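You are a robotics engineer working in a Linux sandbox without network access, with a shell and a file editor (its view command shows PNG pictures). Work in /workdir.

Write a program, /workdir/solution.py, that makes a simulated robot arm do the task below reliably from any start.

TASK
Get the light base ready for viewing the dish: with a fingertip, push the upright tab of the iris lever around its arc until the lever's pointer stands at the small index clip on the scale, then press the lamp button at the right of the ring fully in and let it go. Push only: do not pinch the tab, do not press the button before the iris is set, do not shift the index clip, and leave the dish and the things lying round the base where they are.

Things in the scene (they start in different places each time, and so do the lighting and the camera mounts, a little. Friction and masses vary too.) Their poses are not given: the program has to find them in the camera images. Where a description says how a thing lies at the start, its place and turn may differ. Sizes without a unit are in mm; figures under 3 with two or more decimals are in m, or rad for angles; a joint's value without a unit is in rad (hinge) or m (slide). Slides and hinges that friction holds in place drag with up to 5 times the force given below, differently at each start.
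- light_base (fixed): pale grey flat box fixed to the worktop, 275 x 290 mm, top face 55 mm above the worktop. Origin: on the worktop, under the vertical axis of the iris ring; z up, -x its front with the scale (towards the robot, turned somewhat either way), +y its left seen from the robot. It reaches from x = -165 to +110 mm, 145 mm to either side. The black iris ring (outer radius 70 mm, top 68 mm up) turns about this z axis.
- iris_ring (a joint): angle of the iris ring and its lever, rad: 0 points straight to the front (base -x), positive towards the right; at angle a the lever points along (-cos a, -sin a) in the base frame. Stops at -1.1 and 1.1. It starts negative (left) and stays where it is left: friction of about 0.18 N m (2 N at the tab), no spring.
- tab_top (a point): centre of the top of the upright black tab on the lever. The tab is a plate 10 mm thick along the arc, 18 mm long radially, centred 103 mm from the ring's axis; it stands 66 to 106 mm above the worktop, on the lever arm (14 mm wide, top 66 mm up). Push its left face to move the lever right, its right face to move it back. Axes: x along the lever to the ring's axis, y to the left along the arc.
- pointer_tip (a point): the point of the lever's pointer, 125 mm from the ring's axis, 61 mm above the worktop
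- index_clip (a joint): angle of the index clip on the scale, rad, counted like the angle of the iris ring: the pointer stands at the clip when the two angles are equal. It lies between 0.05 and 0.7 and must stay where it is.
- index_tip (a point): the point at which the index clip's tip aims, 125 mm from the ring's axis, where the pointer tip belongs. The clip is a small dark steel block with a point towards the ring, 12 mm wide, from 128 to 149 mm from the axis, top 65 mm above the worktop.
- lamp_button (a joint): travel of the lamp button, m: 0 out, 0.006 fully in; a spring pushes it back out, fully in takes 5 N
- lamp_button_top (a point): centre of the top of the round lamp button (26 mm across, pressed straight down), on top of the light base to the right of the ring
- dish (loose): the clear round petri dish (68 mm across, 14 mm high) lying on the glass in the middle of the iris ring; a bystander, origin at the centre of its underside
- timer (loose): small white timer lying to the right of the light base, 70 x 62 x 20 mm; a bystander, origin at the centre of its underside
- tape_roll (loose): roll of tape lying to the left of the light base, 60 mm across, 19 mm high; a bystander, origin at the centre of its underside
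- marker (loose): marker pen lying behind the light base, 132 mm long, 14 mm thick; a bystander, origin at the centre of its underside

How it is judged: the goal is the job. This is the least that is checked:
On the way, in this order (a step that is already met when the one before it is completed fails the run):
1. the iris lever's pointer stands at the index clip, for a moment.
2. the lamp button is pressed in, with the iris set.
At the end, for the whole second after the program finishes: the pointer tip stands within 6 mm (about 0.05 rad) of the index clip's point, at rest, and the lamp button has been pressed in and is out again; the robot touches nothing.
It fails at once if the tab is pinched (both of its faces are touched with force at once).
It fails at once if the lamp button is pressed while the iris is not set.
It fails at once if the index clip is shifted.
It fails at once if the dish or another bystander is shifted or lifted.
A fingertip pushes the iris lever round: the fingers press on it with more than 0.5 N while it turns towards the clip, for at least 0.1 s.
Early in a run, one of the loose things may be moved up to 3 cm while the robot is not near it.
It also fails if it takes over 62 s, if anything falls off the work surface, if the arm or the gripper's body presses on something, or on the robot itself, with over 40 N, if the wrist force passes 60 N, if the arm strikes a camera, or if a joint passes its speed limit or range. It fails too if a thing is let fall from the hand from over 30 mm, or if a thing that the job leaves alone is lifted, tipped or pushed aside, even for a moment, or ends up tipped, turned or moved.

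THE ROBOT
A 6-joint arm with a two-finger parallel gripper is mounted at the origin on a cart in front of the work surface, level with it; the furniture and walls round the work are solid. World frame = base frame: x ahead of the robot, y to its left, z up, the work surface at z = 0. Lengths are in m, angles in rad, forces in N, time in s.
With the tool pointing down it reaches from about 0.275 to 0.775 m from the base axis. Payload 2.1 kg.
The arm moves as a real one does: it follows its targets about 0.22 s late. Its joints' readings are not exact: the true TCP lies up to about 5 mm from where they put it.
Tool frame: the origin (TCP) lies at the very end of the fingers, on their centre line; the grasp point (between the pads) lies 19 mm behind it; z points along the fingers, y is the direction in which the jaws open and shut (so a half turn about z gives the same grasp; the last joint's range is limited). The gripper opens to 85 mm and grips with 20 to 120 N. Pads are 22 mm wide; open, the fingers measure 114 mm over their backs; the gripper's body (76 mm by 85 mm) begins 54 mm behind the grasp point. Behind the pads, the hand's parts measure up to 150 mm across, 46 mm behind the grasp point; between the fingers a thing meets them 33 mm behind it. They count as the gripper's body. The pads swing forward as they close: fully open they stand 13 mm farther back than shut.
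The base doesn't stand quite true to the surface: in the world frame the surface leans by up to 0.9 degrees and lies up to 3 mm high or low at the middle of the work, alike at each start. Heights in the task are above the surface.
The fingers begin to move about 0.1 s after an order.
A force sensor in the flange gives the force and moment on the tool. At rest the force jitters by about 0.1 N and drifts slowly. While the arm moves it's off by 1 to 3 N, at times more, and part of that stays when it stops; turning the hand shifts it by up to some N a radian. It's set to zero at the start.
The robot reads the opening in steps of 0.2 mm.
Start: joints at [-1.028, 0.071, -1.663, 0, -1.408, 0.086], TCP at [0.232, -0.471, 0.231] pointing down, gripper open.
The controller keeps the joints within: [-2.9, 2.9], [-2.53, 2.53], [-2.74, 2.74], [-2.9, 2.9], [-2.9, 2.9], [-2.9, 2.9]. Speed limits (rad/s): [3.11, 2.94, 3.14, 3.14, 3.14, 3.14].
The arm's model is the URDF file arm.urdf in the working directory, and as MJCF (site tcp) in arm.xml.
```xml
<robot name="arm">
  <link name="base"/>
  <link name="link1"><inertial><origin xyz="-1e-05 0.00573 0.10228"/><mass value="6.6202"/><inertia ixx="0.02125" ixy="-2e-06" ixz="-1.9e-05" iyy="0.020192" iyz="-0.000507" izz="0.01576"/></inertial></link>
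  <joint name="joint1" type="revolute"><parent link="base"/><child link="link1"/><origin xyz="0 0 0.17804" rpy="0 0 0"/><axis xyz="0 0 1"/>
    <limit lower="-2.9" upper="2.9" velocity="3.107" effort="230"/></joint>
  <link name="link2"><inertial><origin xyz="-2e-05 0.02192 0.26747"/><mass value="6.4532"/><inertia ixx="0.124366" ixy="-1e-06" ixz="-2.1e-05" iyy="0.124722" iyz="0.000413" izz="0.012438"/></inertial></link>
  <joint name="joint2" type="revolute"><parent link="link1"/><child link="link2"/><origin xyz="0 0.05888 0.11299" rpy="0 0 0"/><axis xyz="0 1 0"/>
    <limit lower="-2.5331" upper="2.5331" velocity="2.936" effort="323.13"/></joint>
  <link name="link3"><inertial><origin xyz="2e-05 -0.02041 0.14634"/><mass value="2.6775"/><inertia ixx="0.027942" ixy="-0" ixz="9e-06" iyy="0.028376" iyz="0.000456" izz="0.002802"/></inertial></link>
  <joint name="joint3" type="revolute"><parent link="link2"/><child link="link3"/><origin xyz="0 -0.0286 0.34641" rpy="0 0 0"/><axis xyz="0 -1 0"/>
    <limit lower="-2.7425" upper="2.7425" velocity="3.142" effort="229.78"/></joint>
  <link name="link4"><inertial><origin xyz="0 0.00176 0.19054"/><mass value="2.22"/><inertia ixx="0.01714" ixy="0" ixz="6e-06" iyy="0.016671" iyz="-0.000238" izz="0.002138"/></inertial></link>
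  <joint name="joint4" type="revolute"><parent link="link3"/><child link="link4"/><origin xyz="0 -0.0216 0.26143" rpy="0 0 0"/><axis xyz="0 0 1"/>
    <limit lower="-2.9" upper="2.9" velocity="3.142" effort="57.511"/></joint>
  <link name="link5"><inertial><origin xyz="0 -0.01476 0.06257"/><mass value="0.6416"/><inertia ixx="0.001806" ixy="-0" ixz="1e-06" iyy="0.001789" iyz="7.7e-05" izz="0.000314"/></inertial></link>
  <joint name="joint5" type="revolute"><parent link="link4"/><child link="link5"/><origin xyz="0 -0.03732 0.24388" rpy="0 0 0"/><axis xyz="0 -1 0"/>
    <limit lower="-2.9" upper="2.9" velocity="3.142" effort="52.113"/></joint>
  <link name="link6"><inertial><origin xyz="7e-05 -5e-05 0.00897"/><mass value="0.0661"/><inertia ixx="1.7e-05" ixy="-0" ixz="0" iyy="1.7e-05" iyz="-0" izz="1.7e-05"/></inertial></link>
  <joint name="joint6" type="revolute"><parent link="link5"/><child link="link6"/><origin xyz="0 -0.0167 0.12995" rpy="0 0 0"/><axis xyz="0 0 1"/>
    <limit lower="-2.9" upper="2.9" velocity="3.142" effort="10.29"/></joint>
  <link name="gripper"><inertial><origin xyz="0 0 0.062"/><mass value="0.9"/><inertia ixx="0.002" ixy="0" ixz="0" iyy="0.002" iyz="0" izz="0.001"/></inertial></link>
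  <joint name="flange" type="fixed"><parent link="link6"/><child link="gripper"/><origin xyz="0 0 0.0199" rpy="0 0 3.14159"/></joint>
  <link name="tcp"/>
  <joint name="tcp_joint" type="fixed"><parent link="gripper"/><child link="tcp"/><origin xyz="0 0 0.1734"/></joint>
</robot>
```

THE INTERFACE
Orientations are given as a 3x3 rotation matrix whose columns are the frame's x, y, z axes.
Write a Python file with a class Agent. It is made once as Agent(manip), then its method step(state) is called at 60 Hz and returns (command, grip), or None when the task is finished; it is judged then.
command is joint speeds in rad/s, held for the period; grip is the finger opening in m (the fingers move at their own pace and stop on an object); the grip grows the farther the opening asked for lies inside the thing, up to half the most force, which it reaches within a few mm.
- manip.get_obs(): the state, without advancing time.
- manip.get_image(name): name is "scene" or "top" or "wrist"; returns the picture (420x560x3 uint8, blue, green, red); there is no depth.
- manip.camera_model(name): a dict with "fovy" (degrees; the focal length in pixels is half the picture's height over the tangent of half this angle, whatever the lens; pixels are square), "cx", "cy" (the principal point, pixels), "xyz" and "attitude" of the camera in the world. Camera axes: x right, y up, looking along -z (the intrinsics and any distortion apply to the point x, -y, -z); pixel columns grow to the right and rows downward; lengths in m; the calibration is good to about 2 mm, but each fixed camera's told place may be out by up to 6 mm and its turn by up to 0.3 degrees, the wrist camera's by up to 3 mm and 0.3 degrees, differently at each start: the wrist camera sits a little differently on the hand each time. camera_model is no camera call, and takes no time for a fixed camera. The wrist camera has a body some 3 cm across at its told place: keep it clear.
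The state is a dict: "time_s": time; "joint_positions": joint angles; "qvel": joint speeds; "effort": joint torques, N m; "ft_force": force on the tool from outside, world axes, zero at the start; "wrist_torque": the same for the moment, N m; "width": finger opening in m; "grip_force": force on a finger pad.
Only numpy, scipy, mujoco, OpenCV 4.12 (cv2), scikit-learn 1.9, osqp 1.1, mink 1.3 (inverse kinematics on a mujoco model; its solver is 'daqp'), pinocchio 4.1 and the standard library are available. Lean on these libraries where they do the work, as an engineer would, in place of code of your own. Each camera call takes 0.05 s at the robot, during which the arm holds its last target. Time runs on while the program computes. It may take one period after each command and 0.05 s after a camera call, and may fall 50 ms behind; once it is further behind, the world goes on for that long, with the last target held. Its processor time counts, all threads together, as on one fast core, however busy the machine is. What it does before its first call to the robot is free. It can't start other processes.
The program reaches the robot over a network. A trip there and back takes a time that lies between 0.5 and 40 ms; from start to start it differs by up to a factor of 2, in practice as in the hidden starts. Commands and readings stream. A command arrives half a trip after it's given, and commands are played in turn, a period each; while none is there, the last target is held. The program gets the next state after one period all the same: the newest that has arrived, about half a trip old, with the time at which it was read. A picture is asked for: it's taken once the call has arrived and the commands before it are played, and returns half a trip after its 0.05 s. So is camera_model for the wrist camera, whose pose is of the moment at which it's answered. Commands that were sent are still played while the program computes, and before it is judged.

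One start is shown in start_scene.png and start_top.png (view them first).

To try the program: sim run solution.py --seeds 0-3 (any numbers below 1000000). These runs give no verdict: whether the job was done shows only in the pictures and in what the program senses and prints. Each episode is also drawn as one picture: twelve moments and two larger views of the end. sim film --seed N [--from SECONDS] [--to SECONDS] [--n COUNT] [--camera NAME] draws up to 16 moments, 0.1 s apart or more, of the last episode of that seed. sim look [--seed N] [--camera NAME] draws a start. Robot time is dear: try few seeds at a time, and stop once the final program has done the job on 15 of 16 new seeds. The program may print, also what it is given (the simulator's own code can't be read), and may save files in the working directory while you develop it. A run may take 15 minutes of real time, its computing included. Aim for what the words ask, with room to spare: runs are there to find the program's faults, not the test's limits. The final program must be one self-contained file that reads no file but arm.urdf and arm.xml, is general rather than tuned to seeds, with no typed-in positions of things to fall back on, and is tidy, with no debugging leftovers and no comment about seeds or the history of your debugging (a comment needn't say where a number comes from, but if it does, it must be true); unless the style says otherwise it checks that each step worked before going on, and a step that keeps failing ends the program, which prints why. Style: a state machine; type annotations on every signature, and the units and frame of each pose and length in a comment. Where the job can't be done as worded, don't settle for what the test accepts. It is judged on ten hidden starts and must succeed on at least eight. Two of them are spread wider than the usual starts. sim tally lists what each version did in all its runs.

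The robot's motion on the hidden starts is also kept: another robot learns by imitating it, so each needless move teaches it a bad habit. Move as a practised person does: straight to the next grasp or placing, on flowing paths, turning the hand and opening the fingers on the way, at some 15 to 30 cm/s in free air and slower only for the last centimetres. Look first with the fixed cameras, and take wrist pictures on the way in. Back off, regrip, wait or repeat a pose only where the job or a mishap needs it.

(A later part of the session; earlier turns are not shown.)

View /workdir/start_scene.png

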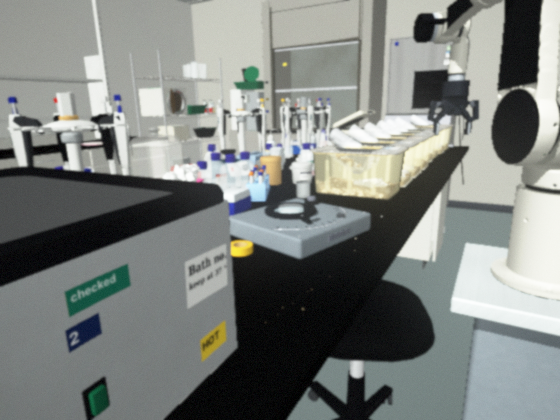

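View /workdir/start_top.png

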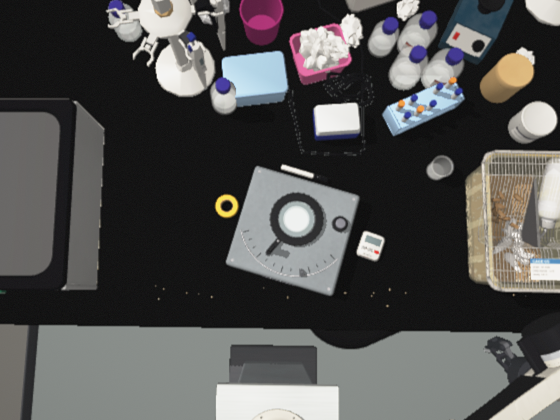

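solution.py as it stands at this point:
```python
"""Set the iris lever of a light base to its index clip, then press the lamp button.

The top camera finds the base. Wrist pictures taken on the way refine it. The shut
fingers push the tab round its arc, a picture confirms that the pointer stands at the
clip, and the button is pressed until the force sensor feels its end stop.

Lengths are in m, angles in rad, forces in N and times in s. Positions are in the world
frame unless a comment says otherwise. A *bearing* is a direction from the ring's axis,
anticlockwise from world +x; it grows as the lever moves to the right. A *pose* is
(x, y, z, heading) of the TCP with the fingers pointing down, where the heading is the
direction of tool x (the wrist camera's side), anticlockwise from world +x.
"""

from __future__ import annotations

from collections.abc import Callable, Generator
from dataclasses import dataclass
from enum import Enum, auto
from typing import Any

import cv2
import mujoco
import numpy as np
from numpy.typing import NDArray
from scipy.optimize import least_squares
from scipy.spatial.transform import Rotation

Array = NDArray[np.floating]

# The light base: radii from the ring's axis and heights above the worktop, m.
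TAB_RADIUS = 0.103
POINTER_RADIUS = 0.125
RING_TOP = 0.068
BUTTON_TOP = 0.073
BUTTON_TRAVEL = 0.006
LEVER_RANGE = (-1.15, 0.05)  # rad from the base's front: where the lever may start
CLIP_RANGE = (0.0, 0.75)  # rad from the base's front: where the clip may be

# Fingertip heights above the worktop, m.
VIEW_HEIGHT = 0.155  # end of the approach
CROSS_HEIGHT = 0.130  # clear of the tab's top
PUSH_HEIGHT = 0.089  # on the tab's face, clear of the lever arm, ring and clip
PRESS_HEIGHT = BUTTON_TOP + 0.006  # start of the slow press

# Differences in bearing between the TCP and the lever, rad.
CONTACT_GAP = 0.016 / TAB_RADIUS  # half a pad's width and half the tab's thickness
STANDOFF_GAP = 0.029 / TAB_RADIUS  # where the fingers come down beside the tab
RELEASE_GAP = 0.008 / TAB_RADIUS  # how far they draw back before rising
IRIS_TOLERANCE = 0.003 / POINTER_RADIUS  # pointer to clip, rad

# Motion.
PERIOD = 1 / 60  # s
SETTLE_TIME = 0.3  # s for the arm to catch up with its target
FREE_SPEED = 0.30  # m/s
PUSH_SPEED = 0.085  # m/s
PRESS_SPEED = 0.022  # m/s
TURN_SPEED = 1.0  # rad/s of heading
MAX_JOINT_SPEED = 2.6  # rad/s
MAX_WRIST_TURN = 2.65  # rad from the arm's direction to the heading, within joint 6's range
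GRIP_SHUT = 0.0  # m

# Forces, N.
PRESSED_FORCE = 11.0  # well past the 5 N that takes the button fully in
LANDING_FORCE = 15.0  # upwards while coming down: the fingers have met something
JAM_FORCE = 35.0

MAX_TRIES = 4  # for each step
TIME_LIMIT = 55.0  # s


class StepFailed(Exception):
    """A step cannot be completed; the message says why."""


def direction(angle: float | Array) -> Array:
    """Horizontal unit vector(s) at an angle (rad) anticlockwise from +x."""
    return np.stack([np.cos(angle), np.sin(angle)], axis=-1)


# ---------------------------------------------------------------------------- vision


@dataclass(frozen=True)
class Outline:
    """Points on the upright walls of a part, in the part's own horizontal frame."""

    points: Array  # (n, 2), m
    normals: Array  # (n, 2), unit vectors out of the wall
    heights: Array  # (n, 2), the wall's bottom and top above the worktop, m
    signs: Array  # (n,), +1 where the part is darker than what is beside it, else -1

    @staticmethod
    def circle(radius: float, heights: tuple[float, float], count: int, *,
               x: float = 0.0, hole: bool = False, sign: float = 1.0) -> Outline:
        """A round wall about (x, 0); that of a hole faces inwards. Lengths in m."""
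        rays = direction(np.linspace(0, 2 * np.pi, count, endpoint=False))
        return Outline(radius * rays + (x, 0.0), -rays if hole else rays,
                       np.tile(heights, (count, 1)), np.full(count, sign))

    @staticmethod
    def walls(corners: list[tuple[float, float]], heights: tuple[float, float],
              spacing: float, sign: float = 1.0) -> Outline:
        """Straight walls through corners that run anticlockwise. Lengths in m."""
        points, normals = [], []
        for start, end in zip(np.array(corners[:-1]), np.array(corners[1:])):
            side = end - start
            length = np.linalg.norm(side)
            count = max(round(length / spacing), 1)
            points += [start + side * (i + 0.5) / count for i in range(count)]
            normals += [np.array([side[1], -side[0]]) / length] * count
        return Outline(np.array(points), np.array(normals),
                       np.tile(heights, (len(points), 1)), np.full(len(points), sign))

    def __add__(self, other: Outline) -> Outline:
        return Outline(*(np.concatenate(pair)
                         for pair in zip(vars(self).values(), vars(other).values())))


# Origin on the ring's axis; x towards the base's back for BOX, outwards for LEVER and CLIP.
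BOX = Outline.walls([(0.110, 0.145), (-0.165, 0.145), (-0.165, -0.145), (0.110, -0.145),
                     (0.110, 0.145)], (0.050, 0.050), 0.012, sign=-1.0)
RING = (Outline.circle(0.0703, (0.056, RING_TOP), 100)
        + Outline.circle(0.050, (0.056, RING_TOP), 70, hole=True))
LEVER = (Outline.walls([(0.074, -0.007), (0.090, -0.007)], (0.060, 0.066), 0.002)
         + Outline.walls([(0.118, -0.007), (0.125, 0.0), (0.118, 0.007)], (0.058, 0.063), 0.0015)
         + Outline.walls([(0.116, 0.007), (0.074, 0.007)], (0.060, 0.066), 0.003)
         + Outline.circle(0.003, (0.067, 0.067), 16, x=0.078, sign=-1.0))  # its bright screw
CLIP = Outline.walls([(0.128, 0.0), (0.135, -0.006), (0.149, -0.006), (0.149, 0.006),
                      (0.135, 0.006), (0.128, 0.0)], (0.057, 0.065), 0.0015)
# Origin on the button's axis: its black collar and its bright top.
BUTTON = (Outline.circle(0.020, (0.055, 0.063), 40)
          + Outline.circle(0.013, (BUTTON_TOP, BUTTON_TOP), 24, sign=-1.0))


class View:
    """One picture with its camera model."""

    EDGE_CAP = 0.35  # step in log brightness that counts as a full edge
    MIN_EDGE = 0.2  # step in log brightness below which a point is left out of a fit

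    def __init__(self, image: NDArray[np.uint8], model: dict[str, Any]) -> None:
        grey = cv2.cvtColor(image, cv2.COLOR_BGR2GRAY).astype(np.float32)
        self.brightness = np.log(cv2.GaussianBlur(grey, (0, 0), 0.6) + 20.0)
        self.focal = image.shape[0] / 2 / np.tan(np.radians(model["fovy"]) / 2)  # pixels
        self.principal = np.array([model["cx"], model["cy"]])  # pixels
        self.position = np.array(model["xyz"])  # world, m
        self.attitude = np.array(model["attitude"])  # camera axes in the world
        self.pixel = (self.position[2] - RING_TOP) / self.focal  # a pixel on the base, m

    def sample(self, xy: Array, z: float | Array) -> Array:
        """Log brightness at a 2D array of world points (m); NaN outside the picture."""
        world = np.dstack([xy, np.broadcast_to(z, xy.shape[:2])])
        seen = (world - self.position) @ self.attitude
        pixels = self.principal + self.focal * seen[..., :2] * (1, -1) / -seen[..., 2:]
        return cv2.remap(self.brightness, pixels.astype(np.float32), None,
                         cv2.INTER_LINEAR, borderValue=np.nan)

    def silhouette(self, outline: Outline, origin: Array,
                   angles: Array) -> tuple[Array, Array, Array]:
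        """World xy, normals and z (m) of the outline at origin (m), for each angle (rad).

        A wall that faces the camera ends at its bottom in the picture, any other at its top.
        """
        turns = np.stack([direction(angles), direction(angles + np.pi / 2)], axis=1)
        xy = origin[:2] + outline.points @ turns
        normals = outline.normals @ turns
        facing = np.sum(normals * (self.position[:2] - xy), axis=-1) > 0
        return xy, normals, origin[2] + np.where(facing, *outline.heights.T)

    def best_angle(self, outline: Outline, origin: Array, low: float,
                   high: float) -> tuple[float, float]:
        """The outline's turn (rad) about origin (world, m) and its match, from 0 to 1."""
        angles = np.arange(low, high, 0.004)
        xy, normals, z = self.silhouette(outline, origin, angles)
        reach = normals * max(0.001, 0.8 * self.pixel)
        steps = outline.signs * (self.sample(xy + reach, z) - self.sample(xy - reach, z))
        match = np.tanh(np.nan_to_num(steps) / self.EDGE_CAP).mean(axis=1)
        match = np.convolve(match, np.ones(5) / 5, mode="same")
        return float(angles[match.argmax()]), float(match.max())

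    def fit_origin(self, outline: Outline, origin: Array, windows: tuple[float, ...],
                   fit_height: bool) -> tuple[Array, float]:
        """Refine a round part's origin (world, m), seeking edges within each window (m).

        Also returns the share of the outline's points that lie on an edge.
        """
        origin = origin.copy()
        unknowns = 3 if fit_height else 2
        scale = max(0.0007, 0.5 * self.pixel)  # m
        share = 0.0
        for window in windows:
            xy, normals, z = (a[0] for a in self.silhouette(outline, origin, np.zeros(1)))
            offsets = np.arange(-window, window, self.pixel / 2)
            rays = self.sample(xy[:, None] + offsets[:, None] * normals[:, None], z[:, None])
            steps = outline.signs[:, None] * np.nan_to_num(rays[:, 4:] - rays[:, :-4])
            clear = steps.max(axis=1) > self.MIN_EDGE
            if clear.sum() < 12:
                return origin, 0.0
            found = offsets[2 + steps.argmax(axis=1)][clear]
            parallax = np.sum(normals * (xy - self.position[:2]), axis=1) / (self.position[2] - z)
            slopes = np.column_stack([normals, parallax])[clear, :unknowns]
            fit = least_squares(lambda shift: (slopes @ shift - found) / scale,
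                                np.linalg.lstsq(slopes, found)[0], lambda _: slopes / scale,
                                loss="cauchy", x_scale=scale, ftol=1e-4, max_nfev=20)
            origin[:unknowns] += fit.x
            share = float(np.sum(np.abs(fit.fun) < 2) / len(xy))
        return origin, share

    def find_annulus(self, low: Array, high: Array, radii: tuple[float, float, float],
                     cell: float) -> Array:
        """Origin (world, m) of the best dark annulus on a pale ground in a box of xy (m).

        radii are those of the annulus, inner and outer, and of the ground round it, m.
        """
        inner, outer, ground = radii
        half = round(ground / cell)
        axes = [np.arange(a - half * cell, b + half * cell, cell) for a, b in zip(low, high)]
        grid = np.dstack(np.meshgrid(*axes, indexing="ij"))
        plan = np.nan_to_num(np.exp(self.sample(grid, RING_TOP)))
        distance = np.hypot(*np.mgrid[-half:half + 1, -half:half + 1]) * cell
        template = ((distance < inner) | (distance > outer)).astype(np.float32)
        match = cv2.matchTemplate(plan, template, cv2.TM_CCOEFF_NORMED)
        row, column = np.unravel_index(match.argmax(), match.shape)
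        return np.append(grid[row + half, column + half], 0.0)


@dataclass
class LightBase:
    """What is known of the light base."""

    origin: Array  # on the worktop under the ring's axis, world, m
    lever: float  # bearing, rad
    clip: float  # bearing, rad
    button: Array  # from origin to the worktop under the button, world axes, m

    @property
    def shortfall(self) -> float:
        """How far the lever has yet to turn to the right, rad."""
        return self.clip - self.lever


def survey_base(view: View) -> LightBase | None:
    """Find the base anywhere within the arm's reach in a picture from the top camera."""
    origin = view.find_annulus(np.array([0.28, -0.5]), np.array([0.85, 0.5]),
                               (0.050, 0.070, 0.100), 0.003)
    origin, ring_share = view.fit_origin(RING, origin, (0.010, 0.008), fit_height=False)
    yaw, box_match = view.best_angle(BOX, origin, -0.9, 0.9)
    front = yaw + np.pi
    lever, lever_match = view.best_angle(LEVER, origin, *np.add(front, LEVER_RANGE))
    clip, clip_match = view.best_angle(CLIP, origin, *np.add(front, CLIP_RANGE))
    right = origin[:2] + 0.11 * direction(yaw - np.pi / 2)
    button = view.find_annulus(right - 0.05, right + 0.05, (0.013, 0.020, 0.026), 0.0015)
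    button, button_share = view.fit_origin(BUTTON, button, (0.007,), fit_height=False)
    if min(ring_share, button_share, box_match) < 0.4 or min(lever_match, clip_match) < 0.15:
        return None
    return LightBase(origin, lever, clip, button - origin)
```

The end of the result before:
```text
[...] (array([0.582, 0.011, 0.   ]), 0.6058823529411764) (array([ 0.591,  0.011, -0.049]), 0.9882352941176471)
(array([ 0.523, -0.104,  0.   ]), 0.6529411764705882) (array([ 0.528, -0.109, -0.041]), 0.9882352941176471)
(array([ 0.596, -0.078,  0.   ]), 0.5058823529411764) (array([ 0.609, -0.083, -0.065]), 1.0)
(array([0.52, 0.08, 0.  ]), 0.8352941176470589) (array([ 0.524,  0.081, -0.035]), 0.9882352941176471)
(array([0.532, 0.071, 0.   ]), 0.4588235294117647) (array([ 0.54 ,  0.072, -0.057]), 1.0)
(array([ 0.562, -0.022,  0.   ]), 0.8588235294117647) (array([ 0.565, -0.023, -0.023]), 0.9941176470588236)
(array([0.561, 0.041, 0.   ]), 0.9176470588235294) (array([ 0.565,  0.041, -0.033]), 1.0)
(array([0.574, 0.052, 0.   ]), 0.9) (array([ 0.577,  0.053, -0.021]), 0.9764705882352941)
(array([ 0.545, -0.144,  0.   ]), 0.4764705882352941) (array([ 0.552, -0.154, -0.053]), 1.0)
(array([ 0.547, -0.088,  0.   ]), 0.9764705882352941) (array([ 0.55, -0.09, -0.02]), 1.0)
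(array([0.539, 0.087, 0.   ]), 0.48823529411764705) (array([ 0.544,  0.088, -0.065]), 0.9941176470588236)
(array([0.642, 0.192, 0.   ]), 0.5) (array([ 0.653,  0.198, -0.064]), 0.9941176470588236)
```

```bash
cd /workdir; python - <<'E'
s=open('solution.py').read()
s=s.replace("scale = max(0.0007, 0.5 * self.pixel)  # m","scale = 1.3 * self.pixel  # m")
s=s.replace("origin, -0.9, 0.9)","origin, -1.0, 1.0)")
s+='''

def refine_base(view: View, known: LightBase, with_clip: bool) -> LightBase | None:
    """Measure the ring, the lever and, if asked, the clip in a wrist picture."""
    near = known.origin[:2]
    origin = view.find_annulus(near - 0.03, near + 0.03, (0.050, 0.070, 0.085), 0.002)
    origin, share = view.fit_origin(RING, origin, (0.012, 0.006, 0.004), fit_height=True)
    if share < 0.3 or abs(origin[2]) > 0.02:
        return None
    ends = (known.lever, known.clip)
    lever, lever_match = view.best_angle(LEVER, origin, min(ends) - 0.3, max(ends) + 0.3)
    if lever_match < 0.4:
        return None
    clip = known.clip
    if with_clip:
        clip, clip_match = view.best_angle(CLIP, origin, clip - 0.15, clip + 0.15)
        if clip_match < 0.15:
            return None
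    return LightBase(origin, lever, clip, known.button)


# ---------------------------------------------------------------------------- motion


@dataclass
class Stroke:
    """One smooth movement. Strokes that overlap in time add up to a flowing path."""

    offset: Callable[[float], Array]  # change of pose (m, rad) at a progress from 0 to 1
    duration: float  # s
    ramp: float  # s to gather speed, and again to lose it
    elapsed: float = 0.0  # s

    def progress(self) -> float:
        """Share of the way done: a steady speed between two cosine ramps."""
        def ramped(t: float) -> float:
            u = min(max(t, 0.0), self.ramp)
            return (u - self.ramp / np.pi * np.sin(np.pi * u / self.ramp)) / 2 + max(t - u, 0.0)

        cruise = self.duration - self.ramp
        return (ramped(self.elapsed) - ramped(self.elapsed - cruise)) / cruise


class Arm:
    """Kinematics, and the target pose as the sum of the running strokes."""

    def __init__(self) -> None:
        self.model = mujoco.MjModel.from_xml_path("arm.xml")
        self.data = mujoco.MjData(self.model)
        self.site = self.model.site("tcp").id
        self.joints = np.zeros(6)  # joint targets, rad
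        self.rest = np.zeros(4)  # pose that the finished strokes add up to
        self.strokes: list[Stroke] = []

    def tcp(self, joints: Array) -> tuple[Array, Array]:
        """Position (m) and attitude of the TCP in the world at joint angles (rad)."""
        self.data.qpos[:] = joints
        mujoco.mj_kinematics(self.model, self.data)
        site = self.data.site(self.site)
        return site.xpos.copy(), site.xmat.reshape(3, 3).copy()

    def start_at(self, joints: Array) -> None:
        self.joints = np.array(joints)
        position, attitude = self.tcp(joints)
        self.rest = np.append(position, np.arctan2(attitude[1, 0], attitude[0, 0]))

    @property
    def target(self) -> Array:
        """The pose asked for now."""
        return sum((s.offset(s.progress()) for s in self.strokes), self.rest)

    @property
    def goal(self) -> Array:
        """The pose at which the running strokes will end."""
        return sum((s.offset(1.0) for s in self.strokes), self.rest)

    @property
    def time_left(self) -> float:
        """Until the running strokes end, s."""
        return max((s.duration - s.elapsed for s in self.strokes), default=0.0)

    def follow(self, path: Callable[[float], Array], length: float, speed: float,
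               ramp: float) -> None:
        """Add the movement along a path of poses of a length (m) at a speed (m/s)."""
        start = path(0.0)
        turn = abs(path(1.0)[3] - start[3])
        duration = ramp + max(length / speed, turn / TURN_SPEED, ramp)
        self.strokes.append(Stroke(lambda s: path(s) - start, duration, ramp))

    def move_to(self, pose: Array, speed: float, ramp: float) -> None:
        """Add a straight movement from the present goal to a pose."""
        change = pose - self.goal
        self.follow(lambda s: s * change, float(np.linalg.norm(change[:3])), speed, ramp)

    def move_to_height(self, z: float, speed: float, ramp: float) -> None:
        """Add an upright movement from the present goal to a world height (m)."""
        x, y, _, heading = self.goal
        self.move_to(np.array([x, y, z, heading]), speed, ramp)

    def halt(self) -> None:
        """Drop the running strokes and keep the present target."""
        self.rest, self.strokes = self.target, []

    def advance(self) -> Array:
        """Go on for one period; returns the joint speeds, rad/s."""
        for stroke in self.strokes:
            stroke.elapsed += PERIOD
        self.rest = sum((s.offset(1.0) for s in self.strokes if s.elapsed >= s.duration), self.rest)
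        self.strokes = [s for s in self.strokes if s.elapsed < s.duration]
        speeds = (self.solve(self.target) - self.joints) / PERIOD
        speeds /= max(1.0, np.abs(speeds).max() / MAX_JOINT_SPEED)
        self.joints = self.joints + speeds * PERIOD
        return speeds

    def solve(self, pose: Array) -> Array:
        """Joint angles (rad) for a pose close to the present target."""
        wanted = Rotation.from_euler("xz", [np.pi, pose[3]]).as_matrix()
        joints = self.joints
        jacobian = np.zeros((6, 6))
        for _ in range(2):
            position, attitude = self.tcp(joints)
            mujoco.mj_comPos(self.model, self.data)
            mujoco.mj_jacSite(self.model, self.data, jacobian[:3], jacobian[3:], self.site)
            turn = Rotation.from_matrix(wanted @ attitude.T).as_rotvec()
            error = np.append(pose[:3] - position, turn)
            joints = joints + np.linalg.solve(jacobian.T @ jacobian + 1e-5 * np.eye(6),
                                              jacobian.T @ error)
        return np.clip(joints, *(0.99 * self.model.jnt_range.T))


def pose_on_arc(base: LightBase, bearing: float, height: float) -> Array:
    """Pose on the tab's circle at a bearing (rad) and a height above the worktop (m).

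    The camera leads along the arc, as far as the wrist can turn, so that it sees the
    pointer and the clip while the fingers push.
    """
    x, y = base.origin[:2] + TAB_RADIUS * direction(bearing)
    heading = max(bearing - 1.5 * np.pi, np.arctan2(y, x) - MAX_WRIST_TURN)
    return np.array([x, y, base.origin[2] + height, heading])


# --------------------------------------------------------------------- state machine


class Phase(Enum):
    SURVEY = auto()
    APPROACH = auto()
    PUSH = auto()
    CHECK = auto()
    NUDGE = auto()
    PUSH_BACK = auto()
    PRESS = auto()
    DONE = auto()


Motion = Generator[Array, None, None]  # yields joint speeds (rad/s), one set for each period
Step = Generator[Array, None, Phase]  # the same, and returns the phase that follows


class Agent:
    """SURVEY -> APPROACH -> PUSH -> CHECK -> PRESS -> DONE.

    If CHECK finds the pointer short of the clip it leads to NUDGE, and if past it to
    PUSH_BACK and a new APPROACH.
    """

    def __init__(self, manip: Any) -> None:
        self.manip = manip
        self.arm = Arm()
        self.state: dict[str, Any] = {}
        self.base: LightBase
        self.tcp_in_camera = np.zeros(3)  # wrist camera's frame, m
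        self.program = self.run()

    def step(self, state: dict[str, Any]) -> tuple[Array, float] | None:
        self.state = state
        speeds = next(self.program, None)
        return None if speeds is None else (speeds, GRIP_SHUT)

    def run(self) -> Motion:
        steps: dict[Phase, Callable[[], Step]] = {
            Phase.SURVEY: self.survey, Phase.APPROACH: self.approach, Phase.PUSH: self.push,
            Phase.CHECK: self.check, Phase.NUDGE: self.nudge, Phase.PUSH_BACK: self.push_back,
            Phase.PRESS: self.press}
        tries = dict.fromkeys(Phase, 0)
        self.arm.start_at(self.state["joint_positions"])
        phase = Phase.SURVEY
        try:
            while phase is not Phase.DONE:
                tries[phase] += 1
                if tries[phase] > MAX_TRIES:
                    raise StepFailed(f"still not done after {MAX_TRIES} tries")
                if self.state["time_s"] > TIME_LIMIT:
                    raise StepFailed("out of time")
                phase = yield from steps[phase]()
            print("Done: the iris is set and the lamp button has been pressed.")
        except StepFailed as failure:
            print(f"Giving up in {phase.name}: {failure}.")
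            yield from self.escape()

    # Steps.

    def survey(self) -> Step:
        """Find the base with the top camera."""
        base = survey_base(View(self.manip.get_image("top"), self.manip.camera_model("top")))
        if base is None:
            print("The top camera does not show the light base clearly.")
            yield from self.wait(0.5)
            return Phase.SURVEY
        self.base = base
        camera = self.manip.camera_model("wrist")
        self.tcp_in_camera = (self.position - camera["xyz"]) @ camera["attitude"]
        return Phase.APPROACH

    def approach(self) -> Step:
        """Go to above the tab's left side, and refine the base from the wrist on the way."""
        above = pose_on_arc(self.base, self.base.lever - STANDOFF_GAP, VIEW_HEIGHT)
        self.arm.move_to(above, FREE_SPEED, 0.5)
        yield from self.run_until(0.3)
        if self.look(with_clip=False) is not None:
            return Phase.PUSH
        print("The wrist camera does not show the ring and the lever clearly.")
        return Phase.APPROACH

    def push(self) -> Step:
        """Come down left of the tab and push it to the clip, correcting the aim on the way."""
        start = self.base.lever - STANDOFF_GAP
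        if not (yield from self.come_down(start)):
            return Phase.APPROACH
        self.sweep(start, self.base.clip - CONTACT_GAP)
        yield from self.run_until(0.45)
        fingers = self.look(with_clip=True)
        if fingers is not None:
            gap = min(self.base.lever - fingers, 1.25 * CONTACT_GAP)
            goal = pose_on_arc(self.base, self.base.clip - gap + GIVE, PUSH_HEIGHT)
            self.arm.move_to(goal, PUSH_SPEED, 0.22)
        yield from self.settle()
        return Phase.CHECK

    def check(self) -> Step:
        """Compare the pointer with the clip in one picture taken at rest."""
        if self.look(with_clip=True) is None:
            print("The wrist camera does not show the pointer and the clip clearly.")
            yield from self.wait(0.2)
            return Phase.CHECK
        print(f"The pointer is {1000 * POINTER_RADIUS * self.base.shortfall:+.1f} mm "
              "short of the clip.")
        if abs(self.base.shortfall) <= IRIS_TOLERANCE:
            return Phase.PRESS
        return Phase.NUDGE if self.base.shortfall > 0 else Phase.PUSH_BACK

    def nudge(self) -> Step:
        """Push on by what is missing."""
        start = self.bearing(self.arm.goal)
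        self.sweep(start, start + self.base.shortfall)
        yield from self.settle()
        return Phase.CHECK

    def push_back(self) -> Step:
        """Cross to the tab's right face and push the lever back to short of the clip."""
        yield from self.leave_tab(-RELEASE_GAP)
        start = self.base.lever + STANDOFF_GAP
        self.arm.move_to(pose_on_arc(self.base, start, CROSS_HEIGHT), FREE_SPEED, 0.3)
        yield from self.run_until(0.1)
        if (yield from self.come_down(start)):
            self.base.lever = self.base.clip - 4 * IRIS_TOLERANCE
            self.sweep(start, self.base.lever + CONTACT_GAP)
            yield from self.settle()
            yield from self.leave_tab(RELEASE_GAP)
        return Phase.APPROACH

    def press(self) -> Step:
        """Go over to the button, press it down to its end stop and let it go."""
        x, y, ground = self.base.origin + self.base.button
        if self.arm.goal[2] < ground + PUSH_HEIGHT + 0.005:
            yield from self.leave_tab(-RELEASE_GAP)
        self.arm.move_to(np.array([x, y, *self.arm.goal[2:]]), FREE_SPEED, 0.4)
        yield from self.run_until(0.4)
        self.arm.move_to_height(ground + PRESS_HEIGHT, FREE_SPEED, 0.35)
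        yield from self.run_until(0.3)
        bottom = ground + BUTTON_TOP - BUTTON_TRAVEL
        self.arm.move_to_height(bottom - 0.012, PRESS_SPEED, 0.2)
        unloaded = self.force[2]
        while self.force[2] - unloaded < PRESSED_FORCE and self.arm.strokes:
            yield self.arm.advance()
        force, miss = self.force[2] - unloaded, self.position[2] - bottom
        self.arm.halt()
        self.arm.move_to_height(ground + CROSS_HEIGHT, FREE_SPEED, 0.3)
        yield from self.settle()
        print(f"The press ended with {force:.1f} N, {1000 * miss:+.1f} mm above "
              "the button's expected end stop.")
        pressed = force >= PRESSED_FORCE and abs(miss) < BUTTON_TRAVEL
        return Phase.DONE if pressed else Phase.PRESS

    # Movements that the steps share.

    def come_down(self, bearing: float) -> Generator[Array, None, bool]:
        """Start down to pushing height at a bearing (rad); rise again if something is met."""
        self.arm.move_to(pose_on_arc(self.base, bearing, self.arm.goal[2] - self.base.origin[2]),
                         FREE_SPEED, 0.22)
        self.arm.move_to_height(self.base.origin[2] + PUSH_HEIGHT, FREE_SPEED, 0.42)
        unloaded = self.force[2]
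        while self.arm.time_left > 0.2:
            if self.force[2] - unloaded > LANDING_FORCE:
                print("The fingers met something on the way down.")
                yield from self.escape()
                return False
            yield self.arm.advance()
        return True

    def sweep(self, start: float, end: float) -> None:
        """Add a movement along the tab's arc between two bearings (rad)."""
        base = self.base
        first, last = (pose_on_arc(base, bearing, PUSH_HEIGHT)[3] for bearing in (start, end))

        def path(s: float) -> Array:
            position = pose_on_arc(base, start + s * (end - start), PUSH_HEIGHT)[:3]
            return np.append(position, first + s * (last - first))

        length = TAB_RADIUS * abs(end - start)
        self.arm.follow(path, length, PUSH_SPEED, 0.45 if length > 0.02 else 0.18)

    def leave_tab(self, turn: float) -> Motion:
        """Draw back from the tab by a change of bearing (rad) and start to rise past it."""
        start = self.bearing(self.arm.goal)
        self.sweep(start, start + turn)
        yield from self.run_until(0.25)
        self.arm.move_to_height(self.base.origin[2] + CROSS_HEIGHT, FREE_SPEED, 0.28)
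        yield from self.run_until(0.28)

    def escape(self) -> Motion:
        """Stop and rise clear of the base."""
        self.arm.halt()
        self.arm.move_to_height(max(self.arm.goal[2], VIEW_HEIGHT), FREE_SPEED, 0.3)
        while self.arm.strokes:
            yield self.arm.advance()
        yield from self.wait(SETTLE_TIME)

    def run_until(self, time_left: float) -> Motion:
        """Play the strokes until only time_left (s) of them remains."""
        while self.arm.time_left > time_left:
            if np.linalg.norm(self.force) > JAM_FORCE:
                raise StepFailed("the fingers are blocked")
            yield self.arm.advance()

    def settle(self) -> Motion:
        yield from self.run_until(0.0)
        yield from self.wait(SETTLE_TIME)

    def wait(self, duration: float) -> Motion:
        for _ in range(round(duration / PERIOD)):
            yield self.arm.advance()

    # Sensing.

    @property
    def position(self) -> Array:
        """The TCP's position in the world by the joint readings, m."""
        return self.arm.tcp(self.state["joint_positions"])[0]

    @property
    def force(self) -> Array:
        """Force on the tool, world axes, N."""
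        return np.asarray(self.state["ft_force"])

    def bearing(self, point: Array) -> float:
        """Bearing (rad, 0 to 2 pi) of a world point (m)."""
        x, y = point[:2] - self.base.origin[:2]
        return float(np.arctan2(y, x) % (2 * np.pi))

    def look(self, with_clip: bool) -> float | None:
        """Update the base from a wrist picture; returns the TCP's bearing (rad) in it."""
        image = self.manip.get_image("wrist")
        view = View(image, self.manip.camera_model("wrist"))
        base = refine_base(view, self.base, with_clip)
        if base is None:
            return None
        self.base = base
        return self.bearing(view.position + view.attitude @ self.tcp_in_camera)
'''
s=s.replace("IRIS_TOLERANCE = 0.003","GIVE = 0.001 / TAB_RADIUS  # how far the arm yields under the lever's drag\nIRIS_TOLERANCE = 0.003",1)
s=s.replace("PRESS_SPEED = 0.022","PRESS_SPEED = 0.015").replace("MAX_WRIST_TURN = 2.65","MAX_WRIST_TURN = 2.68")
open('solution.py','w').write(s)
E
cat > dev/wrap.py <<'E'

import pickle, time
_Agent=Agent
class Spy:
    def __init__(s,m,a): s.m=m; s.a=a; s.shots=[]
    def get_image(s,n):
        pre=s.m.camera_model(n) if BOTH else None
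        im=s.m.get_image(n); s.shots.append(dict(n=n,im=im,pre=pre,st=s.a.state,k=len(s.a.log),known=getattr(s.a,'base',None) and dict(vars(s.a.base)))); return im
    def camera_model(s,n):
        m=s.m.camera_model(n)
        if s.shots and s.shots[-1]['n']==n: s.shots[-1].setdefault('m',m)
        return m
class Agent(_Agent):
    def __init__(s,m):
        s.log=[]; s.spy=Spy(m,s); super().__init__(s.spy)
    def step(s,st):
        r=super().step(st)
        s.log.append((st,s.arm.target))
        if r is None:
            s.spy.get_image('wrist'); s.spy.camera_model('wrist')
            o=s.base.origin if hasattr(s,'base') else np.zeros(3)
            f='dev/log_%d.pkl'%int(time.time()*1e4); print(f,np.round(o,3))
            pickle.dump((s.spy.shots,s.log),open(f,'wb'))
        return r
E
(cat solution.py; echo "BOTH=True"; cat dev/wrap.py) > dev/run.py; sim run dev/run.py --seeds 1,20
```

```text
seed 1: ran (17.15 s)
  peaks (forces smoothed over 0.04 s; joint_speed as a share of its limit): {'wrist_N': 27.55, 'joint_speed': 0.38}
  printed:
    The pointer is -3.3 mm short of the clip.
    The pointer is +4.0 mm short of the clip.
    The pointer is -0.3 mm short of the clip.
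    The press ended with 14.5 N, +3.5 mm above the button's expected end stop.
    Done: the iris is set and the lamp button has been pressed.
    dev/log_17992140981261.pkl [0.603 0.097 0.001]
seed 20: ran (16.38 s)
  peaks (forces smoothed over 0.04 s; joint_speed as a share of its limit): {'wrist_N': 27.02, 'joint_speed': 0.38}
  printed:
    The wrist camera does not show the ring and the lever clearly.
    The pointer is -4.3 mm short of the clip.
    The pointer is +1.0 mm short of the clip.
    The press ended with 11.6 N, +5.1 mm above the button's expected end stop.
    Done: the iris is set and the lamp button has been pressed.
    dev/log_17992140974883.pkl [ 0.539  0.074 -0.001]
seed 1 drawn, picture: /workdir/pics/film_5_1.png
seed 20 drawn, picture: /workdir/pics/film_5_20.png
2 run
```

```bash
cd /workdir; cat > dev/an.py <<'E'
import sys,pickle,glob,time; sys.path.insert(0,'.')
from solution import *
import solution
np.set_printoptions(precision=4,suppress=True,linewidth=200)
A=Arm()
def draw(v,im,ol,o,a,col,S):
    xy,n,z=v.silhouette(ol,o,np.array([a])); q=(np.c_[xy[0],z[0]]-v.position)@v.attitude
    for p in v.principal+v.focal*q[:,:2]*(1,-1)/-q[:,2:]: cv2.circle(im,tuple(np.round((p+.5)*S-.5).astype(int)),1,col,-1)
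O=[]
for f in sys.argv[2:]:
    shots,log=pickle.load(open(f,'rb')); print(f)
    for s in shots[1:-1]:
        kn=LightBase(**s['known'])
        for key in ('pre','m'):
            if s[key] is None: continue
            v=View(s['im'],s[key])
            o=v.find_annulus(kn.origin[:2]-.03,kn.origin[:2]+.03,(.05,.07,.085),.002); o0=o
            o,sh=v.fit_origin(RING,o,(.012,.006,.004),True)
            l=v.best_angle(LEVER,o,min(kn.lever,kn.clip)-.3,max(kn.lever,kn.clip)+.3); c=v.best_angle(CLIP,o,kn.clip-.15,kn.clip+.15)
            print('%.2f %.3f'%(s['st']['time_s'],log[s['k']+1][0]['time_s']-s['st']['time_s']),key,kn.origin,o0[:2],o,'%.2f'%sh,np.array(l),np.array(c))
        im=s['im'].copy(); draw(v,im,RING,o,0,(0,0,255),1);draw(v,im,LEVER,o,l[0],(0,255,0),1);draw(v,im,CLIP,o,c[0],(255,0,0),1); O.append(im)
    O.append(shots[-1]['im'])
    if 'p' in sys.argv[1]:
        for st,x in log[-150::2]:
            p,_=A.tcp(st['joint_positions']); print('%.2f'%st['time_s'],x[:3],p,np.round(st['ft_force'],1),round(st['width'],4))
O+=[O[0]*0]*(-len(O)%4)
cv2.imwrite('dev/o.png',np.vstack([np.hstack(O[i:i+4]) for i in range(0,len(O),4)]))
E
python dev/an.py p dev/log_17992140981261.pkl; python dev/an.py - dev/log_17992140974883.pkl
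```

View /workdir/dev/o.png

```text
dev/log_17992140981261.pkl
2.75 0.067 pre [0.5946 0.1046 0.    ] [0.6006 0.0946] [ 0.6041  0.0956 -0.0004] 0.88 [2.2796 0.5613] [3.3556 0.284 ]
2.75 0.067 m [0.5946 0.1046 0.    ] [0.6046 0.1066] [ 0.6093  0.1065 -0.002 ] 0.89 [2.2556 0.5569] [3.3356 0.2798]
4.95 0.075 pre [ 0.6093  0.1065 -0.002 ] [0.6013 0.0965] [0.6031 0.0964 0.0007] 0.60 [2.8676 0.9218] [3.3596 0.4824]
4.95 0.075 m [ 0.6093  0.1065 -0.002 ] [0.6013 0.0945] [0.603  0.0949 0.0006] 0.57 [2.8956 0.9219] [3.3876 0.4786]
5.76 0.067 pre [0.603  0.0949 0.0006] [0.599  0.0949] [0.6025 0.097  0.0008] 0.52 [3.3996 0.9274] [3.3696 0.566 ]
5.76 0.067 m [0.603  0.0949 0.0006] [0.599  0.0949] [0.6024 0.0969 0.0008] 0.53 [3.3996 0.9186] [3.3736 0.5693]
9.89 0.067 pre [0.6024 0.0969 0.0008] [0.6004 0.0949] [ 0.6033  0.097  -0.0005] 0.95 [3.2776 0.95  ] [3.3676 0.4517]
9.89 0.067 m [0.6024 0.0969 0.0008] [0.6004 0.0949] [0.6033 0.0972 0.0018] 0.96 [3.2336 0.9488] [3.3236 0.4519]
11.06 0.067 pre [0.6033 0.0972 0.0018] [0.5993 0.0952] [0.603  0.0966 0.0009] 0.52 [3.2776 0.947 ] [3.3676 0.5016]
11.06 0.067 m [0.6033 0.0972 0.0018] [0.5993 0.0952] [0.6029 0.0965 0.0005] 0.52 [3.2976 0.9319] [3.3876 0.5228]
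11.86 0.067 pre [0.6029 0.0965 0.0005] [0.6009 0.0945] [0.6026 0.0969 0.0007] 0.49 [3.3376 0.9158] [3.3696 0.5551]
11.86 0.067 m [0.6029 0.0965 0.0005] [0.6009 0.0945] [0.6027 0.097  0.0007] 0.48 [3.3376 0.9267] [3.3696 0.5419]
12.57 0.067 pre [0.6027 0.097  0.0007] [0.6007 0.095 ] [0.6027 0.097  0.001 ] 0.46 [3.3736 0.9362] [3.3716 0.5439]
12.57 0.067 m [0.6027 0.097  0.0007] [0.6007 0.095 ] [0.6027 0.097  0.0009] 0.48 [3.3736 0.938 ] [3.3716 0.5433]
13.31 [0.5222 0.0727 0.1309] [0.5027 0.0933 0.1201] [-1.2  0.9 -0.1] 0.0
13.34 [0.5285 0.0664 0.1309] [0.5044 0.092  0.1232] [-1.3  0.2 -0.2] 0.0
13.38 [0.5353 0.0596 0.1309] [0.5068 0.09   0.1258] [-1.8  1.   0.3] 0.0
13.41 [0.5424 0.0526 0.1309] [0.5098 0.0873 0.1279] [-2.4  0.2 -0.1] 0.0
13.44 [0.5495 0.0455 0.1309] [0.5135 0.0837 0.1294] [-2.7  0.5 -0.3] 0.0
13.47 [0.5566 0.0385 0.1309] [0.5177 0.0795 0.1304] [-2.5  0.3  0.4] 0.0
13.51 [0.5637 0.0314 0.1309] [0.5225 0.0747 0.131 ] [-2.1  0.6  0.7] 0.0
13.54 [0.5708 0.0244 0.1309] [0.5278 0.0694 0.1315] [-2.2  0.6  0.3] 0.0
13.57 [0.5778 0.0174 0.1309] [0.5336 0.0636 0.1318] [-2.4 -0.3  0.1] 0.0
13.61 [0.5845 0.0107 0.1306] [0.5397 0.0575 0.1319] [-1.7 -0.2 -0.1] 0.0
13.64 [0.5907 0.0045 0.13  ] [0.546  0.0511 0.1321] [-1.3  0.2 -0.6] 0.0
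13.68 [ 0.5962 -0.001   0.1288] [0.5525 0.0446 0.1321] [-1.5 -0.3  0. ] 0.0
13.71 [ 0.6009 -0.0056  0.1269] [0.5592 0.0379 0.1321] [-1.8  0.4 -0.3] 0.0
13.74 [ 0.6047 -0.0094  0.1243] [0.5658 0.0312 0.132 ] [-0.6 -0.6  0.9] 0.0
13.78 [ 0.6076 -0.0123  0.1209] [0.5723 0.0246 0.1317] [-0.6 -0.6  0.3] 0.0
13.81 [ 0.6096 -0.0143  0.117 ] [0.5786 0.0183 0.1311] [-0.5 -0.9  0.4] 0.0
13.84 [ 0.6108 -0.0155  0.1126] [0.5844 0.0123 0.13  ] [-1.1 -0.4 -0.6] 0.0
13.88 [ 0.6115 -0.0161  0.1078] [0.5898 0.0068 0.1285] [-0.2 -0.6  0.6] 0.0
13.91 [ 0.6117 -0.0163  0.103 ] [0.5942 0.0018 0.1266] [-0.6 -1.   0.3] 0.0
13.94 [ 0.6117 -0.0163  0.0982] [ 0.598  -0.0025  0.124 ] [-1.  -0.5  0.5] 0.0
13.97 [ 0.6117 -0.0163  0.0938] [ 0.6012 -0.006   0.121 ] [-0.5 -0.4  1.2] 0.0
14.01 [ 0.6117 -0.0163  0.0898] [ 0.6038 -0.0089  0.1175] [-0.3 -1.2  0.5] 0.0
14.04 [ 0.6117 -0.0163  0.0863] [ 0.6058 -0.0111  0.1137] [-0.6 -1.1  1.3] 0.0
14.07 [ 0.6117 -0.0163  0.0834] [ 0.6072 -0.0127  0.1097] [-0.8 -0.2  0.6] 0.0
14.11 [ 0.6117 -0.0163  0.0811] [ 0.6082 -0.0137  0.1056] [-0.6 -1.1  0.7] 0.0
14.14 [ 0.6117 -0.0163  0.0793] [ 0.6091 -0.0144  0.1017] [-1.3 -0.3  0.5] 0.0
14.18 [ 0.6117 -0.0163  0.0782] [ 0.6099 -0.0148  0.0982] [-0.4 -0.1  1.1] 0.0
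14.21 [ 0.6117 -0.0163  0.0774] [ 0.6106 -0.015   0.0948] [-0.8 -0.2  0.8] 0.0
14.24 [ 0.6117 -0.0163  0.0769] [ 0.611  -0.0152  0.0917] [-1.  -0.2  0.9] 0.0
14.28 [ 0.6117 -0.0163  0.0764] [ 0.6111 -0.0153  0.0888] [-1.8 -0.2  0.6] 0.0
14.31 [ 0.6117 -0.0163  0.0759] [ 0.6112 -0.0154  0.0863] [-1.3 -0.4  0.2] 0.0
14.34 [ 0.6117 -0.0163  0.0754] [ 0.6113 -0.0155  0.0842] [-1.8 -0.5  0.6] 0.0
14.38 [ 0.6117 -0.0163  0.0749] [ 0.6114 -0.0155  0.0825] [-1.8 -0.3  0.2] 0.0
14.41 [ 0.6117 -0.0163  0.0744] [ 0.6115 -0.0157  0.0811] [-1.6  0.1  0.2] 0.0
14.44 [ 0.6117 -0.0163  0.0739] [ 0.6116 -0.0157  0.08  ] [-1.8 -0.  -0.6] 0.0
14.47 [ 0.6117 -0.0163  0.0734] [ 0.6118 -0.0158  0.0791] [-1.6  0.1 -0.1] 0.0
14.51 [ 0.6117 -0.0163  0.0729] [ 0.6118 -0.0159  0.0782] [-1.3  0.3 -0.1] 0.0
14.54 [ 0.6117 -0.0163  0.0724] [ 0.6119 -0.016   0.0775] [-1.3  0.8  1.8] 0.0
14.57 [ 0.6117 -0.0163  0.0719] [ 0.6119 -0.016   0.0768] [-1.8  1.8  2. ] -0.0
14.61 [ 0.6117 -0.0163  0.0714] [ 0.612  -0.016   0.0762] [-2.   2.1  2.5] -0.0
14.64 [ 0.6117 -0.0163  0.0709] [ 0.612  -0.016   0.0756] [-2.3  2.4  3.3] -0.0
14.68 [ 0.6117 -0.0163  0.0704] [ 0.612 -0.016  0.075] [-2.   2.3  3. ] -0.0
14.71 [ 0.6117 -0.0163  0.0699] [ 0.612  -0.016   0.0744] [-2.   2.5  3.8] -0.0
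14.74 [ 0.6117 -0.0163  0.0694] [ 0.612  -0.016   0.0738] [-2.2  2.4  4.5] -0.0
14.78 [ 0.6117 -0.0163  0.0689] [ 0.612  -0.016   0.0732] [-2.   2.7  4. ] -0.0
14.81 [ 0.6117 -0.0163  0.0684] [ 0.612  -0.016   0.0727] [-2.   2.8  4.5] -0.0
14.84 [ 0.6117 -0.0163  0.0679] [ 0.612  -0.016   0.0721] [-2.   3.6  5.4] -0.0
14.88 [ 0.6117 -0.0163  0.0674] [ 0.612  -0.016   0.0716] [-2.1  4.2  8.5] -0.0
14.91 [ 0.6117 -0.0163  0.0675] [ 0.6121 -0.016   0.0713] [-4.6  5.2 21. ] 0.0
14.94 [ 0.6117 -0.0163  0.068 ] [ 0.6121 -0.016   0.0713] [-6.2  5.5 23.7] 0.0
14.97 [ 0.6117 -0.0163  0.0692] [ 0.6122 -0.016   0.0712] [-7.3  5.2 24.2] 0.0
15.01 [ 0.6117 -0.0163  0.0716] [ 0.6122 -0.016   0.0712] [-8.5  5.  25.5] 0.0
15.04 [ 0.6117 -0.0163  0.0751] [ 0.6122 -0.016   0.0712] [-8.8  5.3 26.9] 0.0
15.07 [ 0.6117 -0.0163  0.0798] [ 0.6122 -0.016   0.0712] [-8.9  5.5 26.7] 0.0
15.11 [ 0.6117 -0.0163  0.0856] [ 0.6122 -0.016   0.0712] [-8.7  5.1 26. ] 0.0
15.14 [ 0.6117 -0.0163  0.0922] [ 0.6121 -0.016   0.0714] [-4.9  4.6 16.5] 0.0
15.18 [ 0.6117 -0.0163  0.0992] [ 0.6119 -0.016   0.0719] [-0.4  3.6  3.9] -0.0
15.21 [ 0.6117 -0.0163  0.1061] [ 0.6118 -0.016   0.073 ] [1.6 1.9 2.1] 0.0
15.24 [ 0.6117 -0.0163  0.1127] [ 0.6114 -0.0161  0.0753] [1.6 0.7 0.6] 0.0
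15.28 [ 0.6117 -0.0163  0.1185] [ 0.6107 -0.0163  0.0786] [-1.9  0.5 -1.8] 0.0
15.31 [ 0.6117 -0.0163  0.1232] [ 0.6102 -0.0164  0.083 ] [-1.8 -0.  -2.1] 0.0
15.34 [ 0.6117 -0.0163  0.1268] [ 0.6103 -0.0165  0.0882] [-1.1 -0.9 -1.6] 0.0
15.38 [ 0.6117 -0.0163  0.1291] [ 0.6107 -0.0166  0.0942] [-0.4 -1.4 -1.1] 0.0
15.41 [ 0.6117 -0.0163  0.1303] [ 0.6112 -0.0166  0.1004] [-0.7 -0.3  0.1] 0.0
15.44 [ 0.6117 -0.0163  0.1308] [ 0.6118 -0.0165  0.1064] [-0.7 -0.7  0.8] 0.0
15.47 [ 0.6117 -0.0163  0.1309] [ 0.6122 -0.0165  0.1119] [-1.2 -0.9  0.8] 0.0
15.51 [ 0.6117 -0.0163  0.1309] [ 0.6125 -0.0165  0.1167] [-0.8  0.1  0. ] 0.0
15.54 [ 0.6117 -0.0163  0.1309] [ 0.6127 -0.0165  0.1205] [-1.3 -0.1 -0.1] 0.0
15.57 [ 0.6117 -0.0163  0.1309] [ 0.6127 -0.0165  0.1234] [-1.7 -0.5 -0.1] 0.0
15.61 [ 0.6117 -0.0163  0.1309] [ 0.6126 -0.0165  0.1255] [-1.4 -0.5 -0.3] 0.0
15.64 [ 0.6117 -0.0163  0.1309] [ 0.6123 -0.0165  0.1268] [-1.8 -0.7 -0.5] 0.0
15.68 [ 0.6117 -0.0163  0.1309] [ 0.6121 -0.0165  0.1277] [-1.5 -0.3 -0.1] 0.0
15.71 [ 0.6117 -0.0163  0.1309] [ 0.6119 -0.0165  0.1283] [-1.8 -0.2 -0.6] 0.0
15.74 [ 0.6117 -0.0163  0.1309] [ 0.6117 -0.0165  0.1287] [-1.6  0.2 -0.6] 0.0
15.78 [ 0.6117 -0.0163  0.1309] [ 0.6116 -0.0165  0.1289] [-1.3  0.  -1. ] 0.0
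dev/log_17992140974883.pkl
2.35 0.067 pre [0.5357 0.0697 0.    ] [0.5357 0.0717] [ 0.5398  0.0743 -0.0003] 0.65 [2.9596 0.2764] [3.6756 0.3909]
2.35 0.067 m [0.5357 0.0697 0.    ] [0.5397 0.0837] [ 0.5447  0.085  -0.0018] 0.64 [2.9396 0.2473] [3.7116 0.3887]
3.10 0.067 pre [0.5357 0.0697 0.    ] [0.5357 0.0757] [ 0.5397  0.0741 -0.0008] 0.96 [2.9396 0.9078] [3.7276 0.4376]
3.10 0.067 m [0.5357 0.0697 0.    ] [0.5357 0.0757] [ 0.5397  0.0743 -0.0008] 0.96 [2.9396 0.9064] [3.7276 0.4387]
4.93 0.075 pre [ 0.5397  0.0743 -0.0008] [0.5357 0.0723] [0.5391 0.074  0.    ] 0.44 [3.3916 0.9353] [3.7356 0.4109]
4.93 0.075 m [ 0.5397  0.0743 -0.0008] [0.5357 0.0723] [ 0.5391  0.0739 -0.0001] 0.46 [3.4316 0.9384] [3.7756 0.4043]
5.74 0.067 pre [ 0.5391  0.0739 -0.0001] [0.5371 0.0719] [ 0.539   0.0737 -0.0007] 0.43 [3.7716 0.9418] [3.7416 0.5523]
5.74 0.067 m [ 0.5391  0.0739 -0.0001] [0.5371 0.0719] [ 0.5389  0.0736 -0.0006] 0.45 [3.7756 0.9392] [3.7416 0.5428]
9.88 0.067 pre [ 0.5389  0.0736 -0.0006] [0.5369 0.0716] [ 0.5395  0.0739 -0.0011] 0.93 [3.6416 0.935 ] [3.7396 0.4786]
9.88 0.067 m [ 0.5389  0.0736 -0.0006] [0.5369 0.0716] [0.5394 0.0741 0.0014] 0.94 [3.5976 0.9333] [3.6956 0.4861]
11.04 0.067 pre [0.5394 0.0741 0.0014] [0.5354 0.0721] [ 0.539   0.0739 -0.    ] 0.48 [3.6416 0.945 ] [3.7396 0.4688]
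11.04 0.067 m [0.5394 0.0741 0.0014] [0.5354 0.0721] [ 0.5388  0.0738 -0.0005] 0.48 [3.6616 0.9426] [3.7596 0.4712]
11.84 0.067 pre [ 0.5388  0.0738 -0.0005] [0.5368 0.0718] [ 0.5389  0.0738 -0.0008] 0.46 [3.7336 0.9293] [3.7416 0.5415]
11.84 0.067 m [ 0.5388  0.0738 -0.0005] [0.5368 0.0718] [ 0.5389  0.0737 -0.0006] 0.46 [3.7336 0.9273] [3.7416 0.5458]
```

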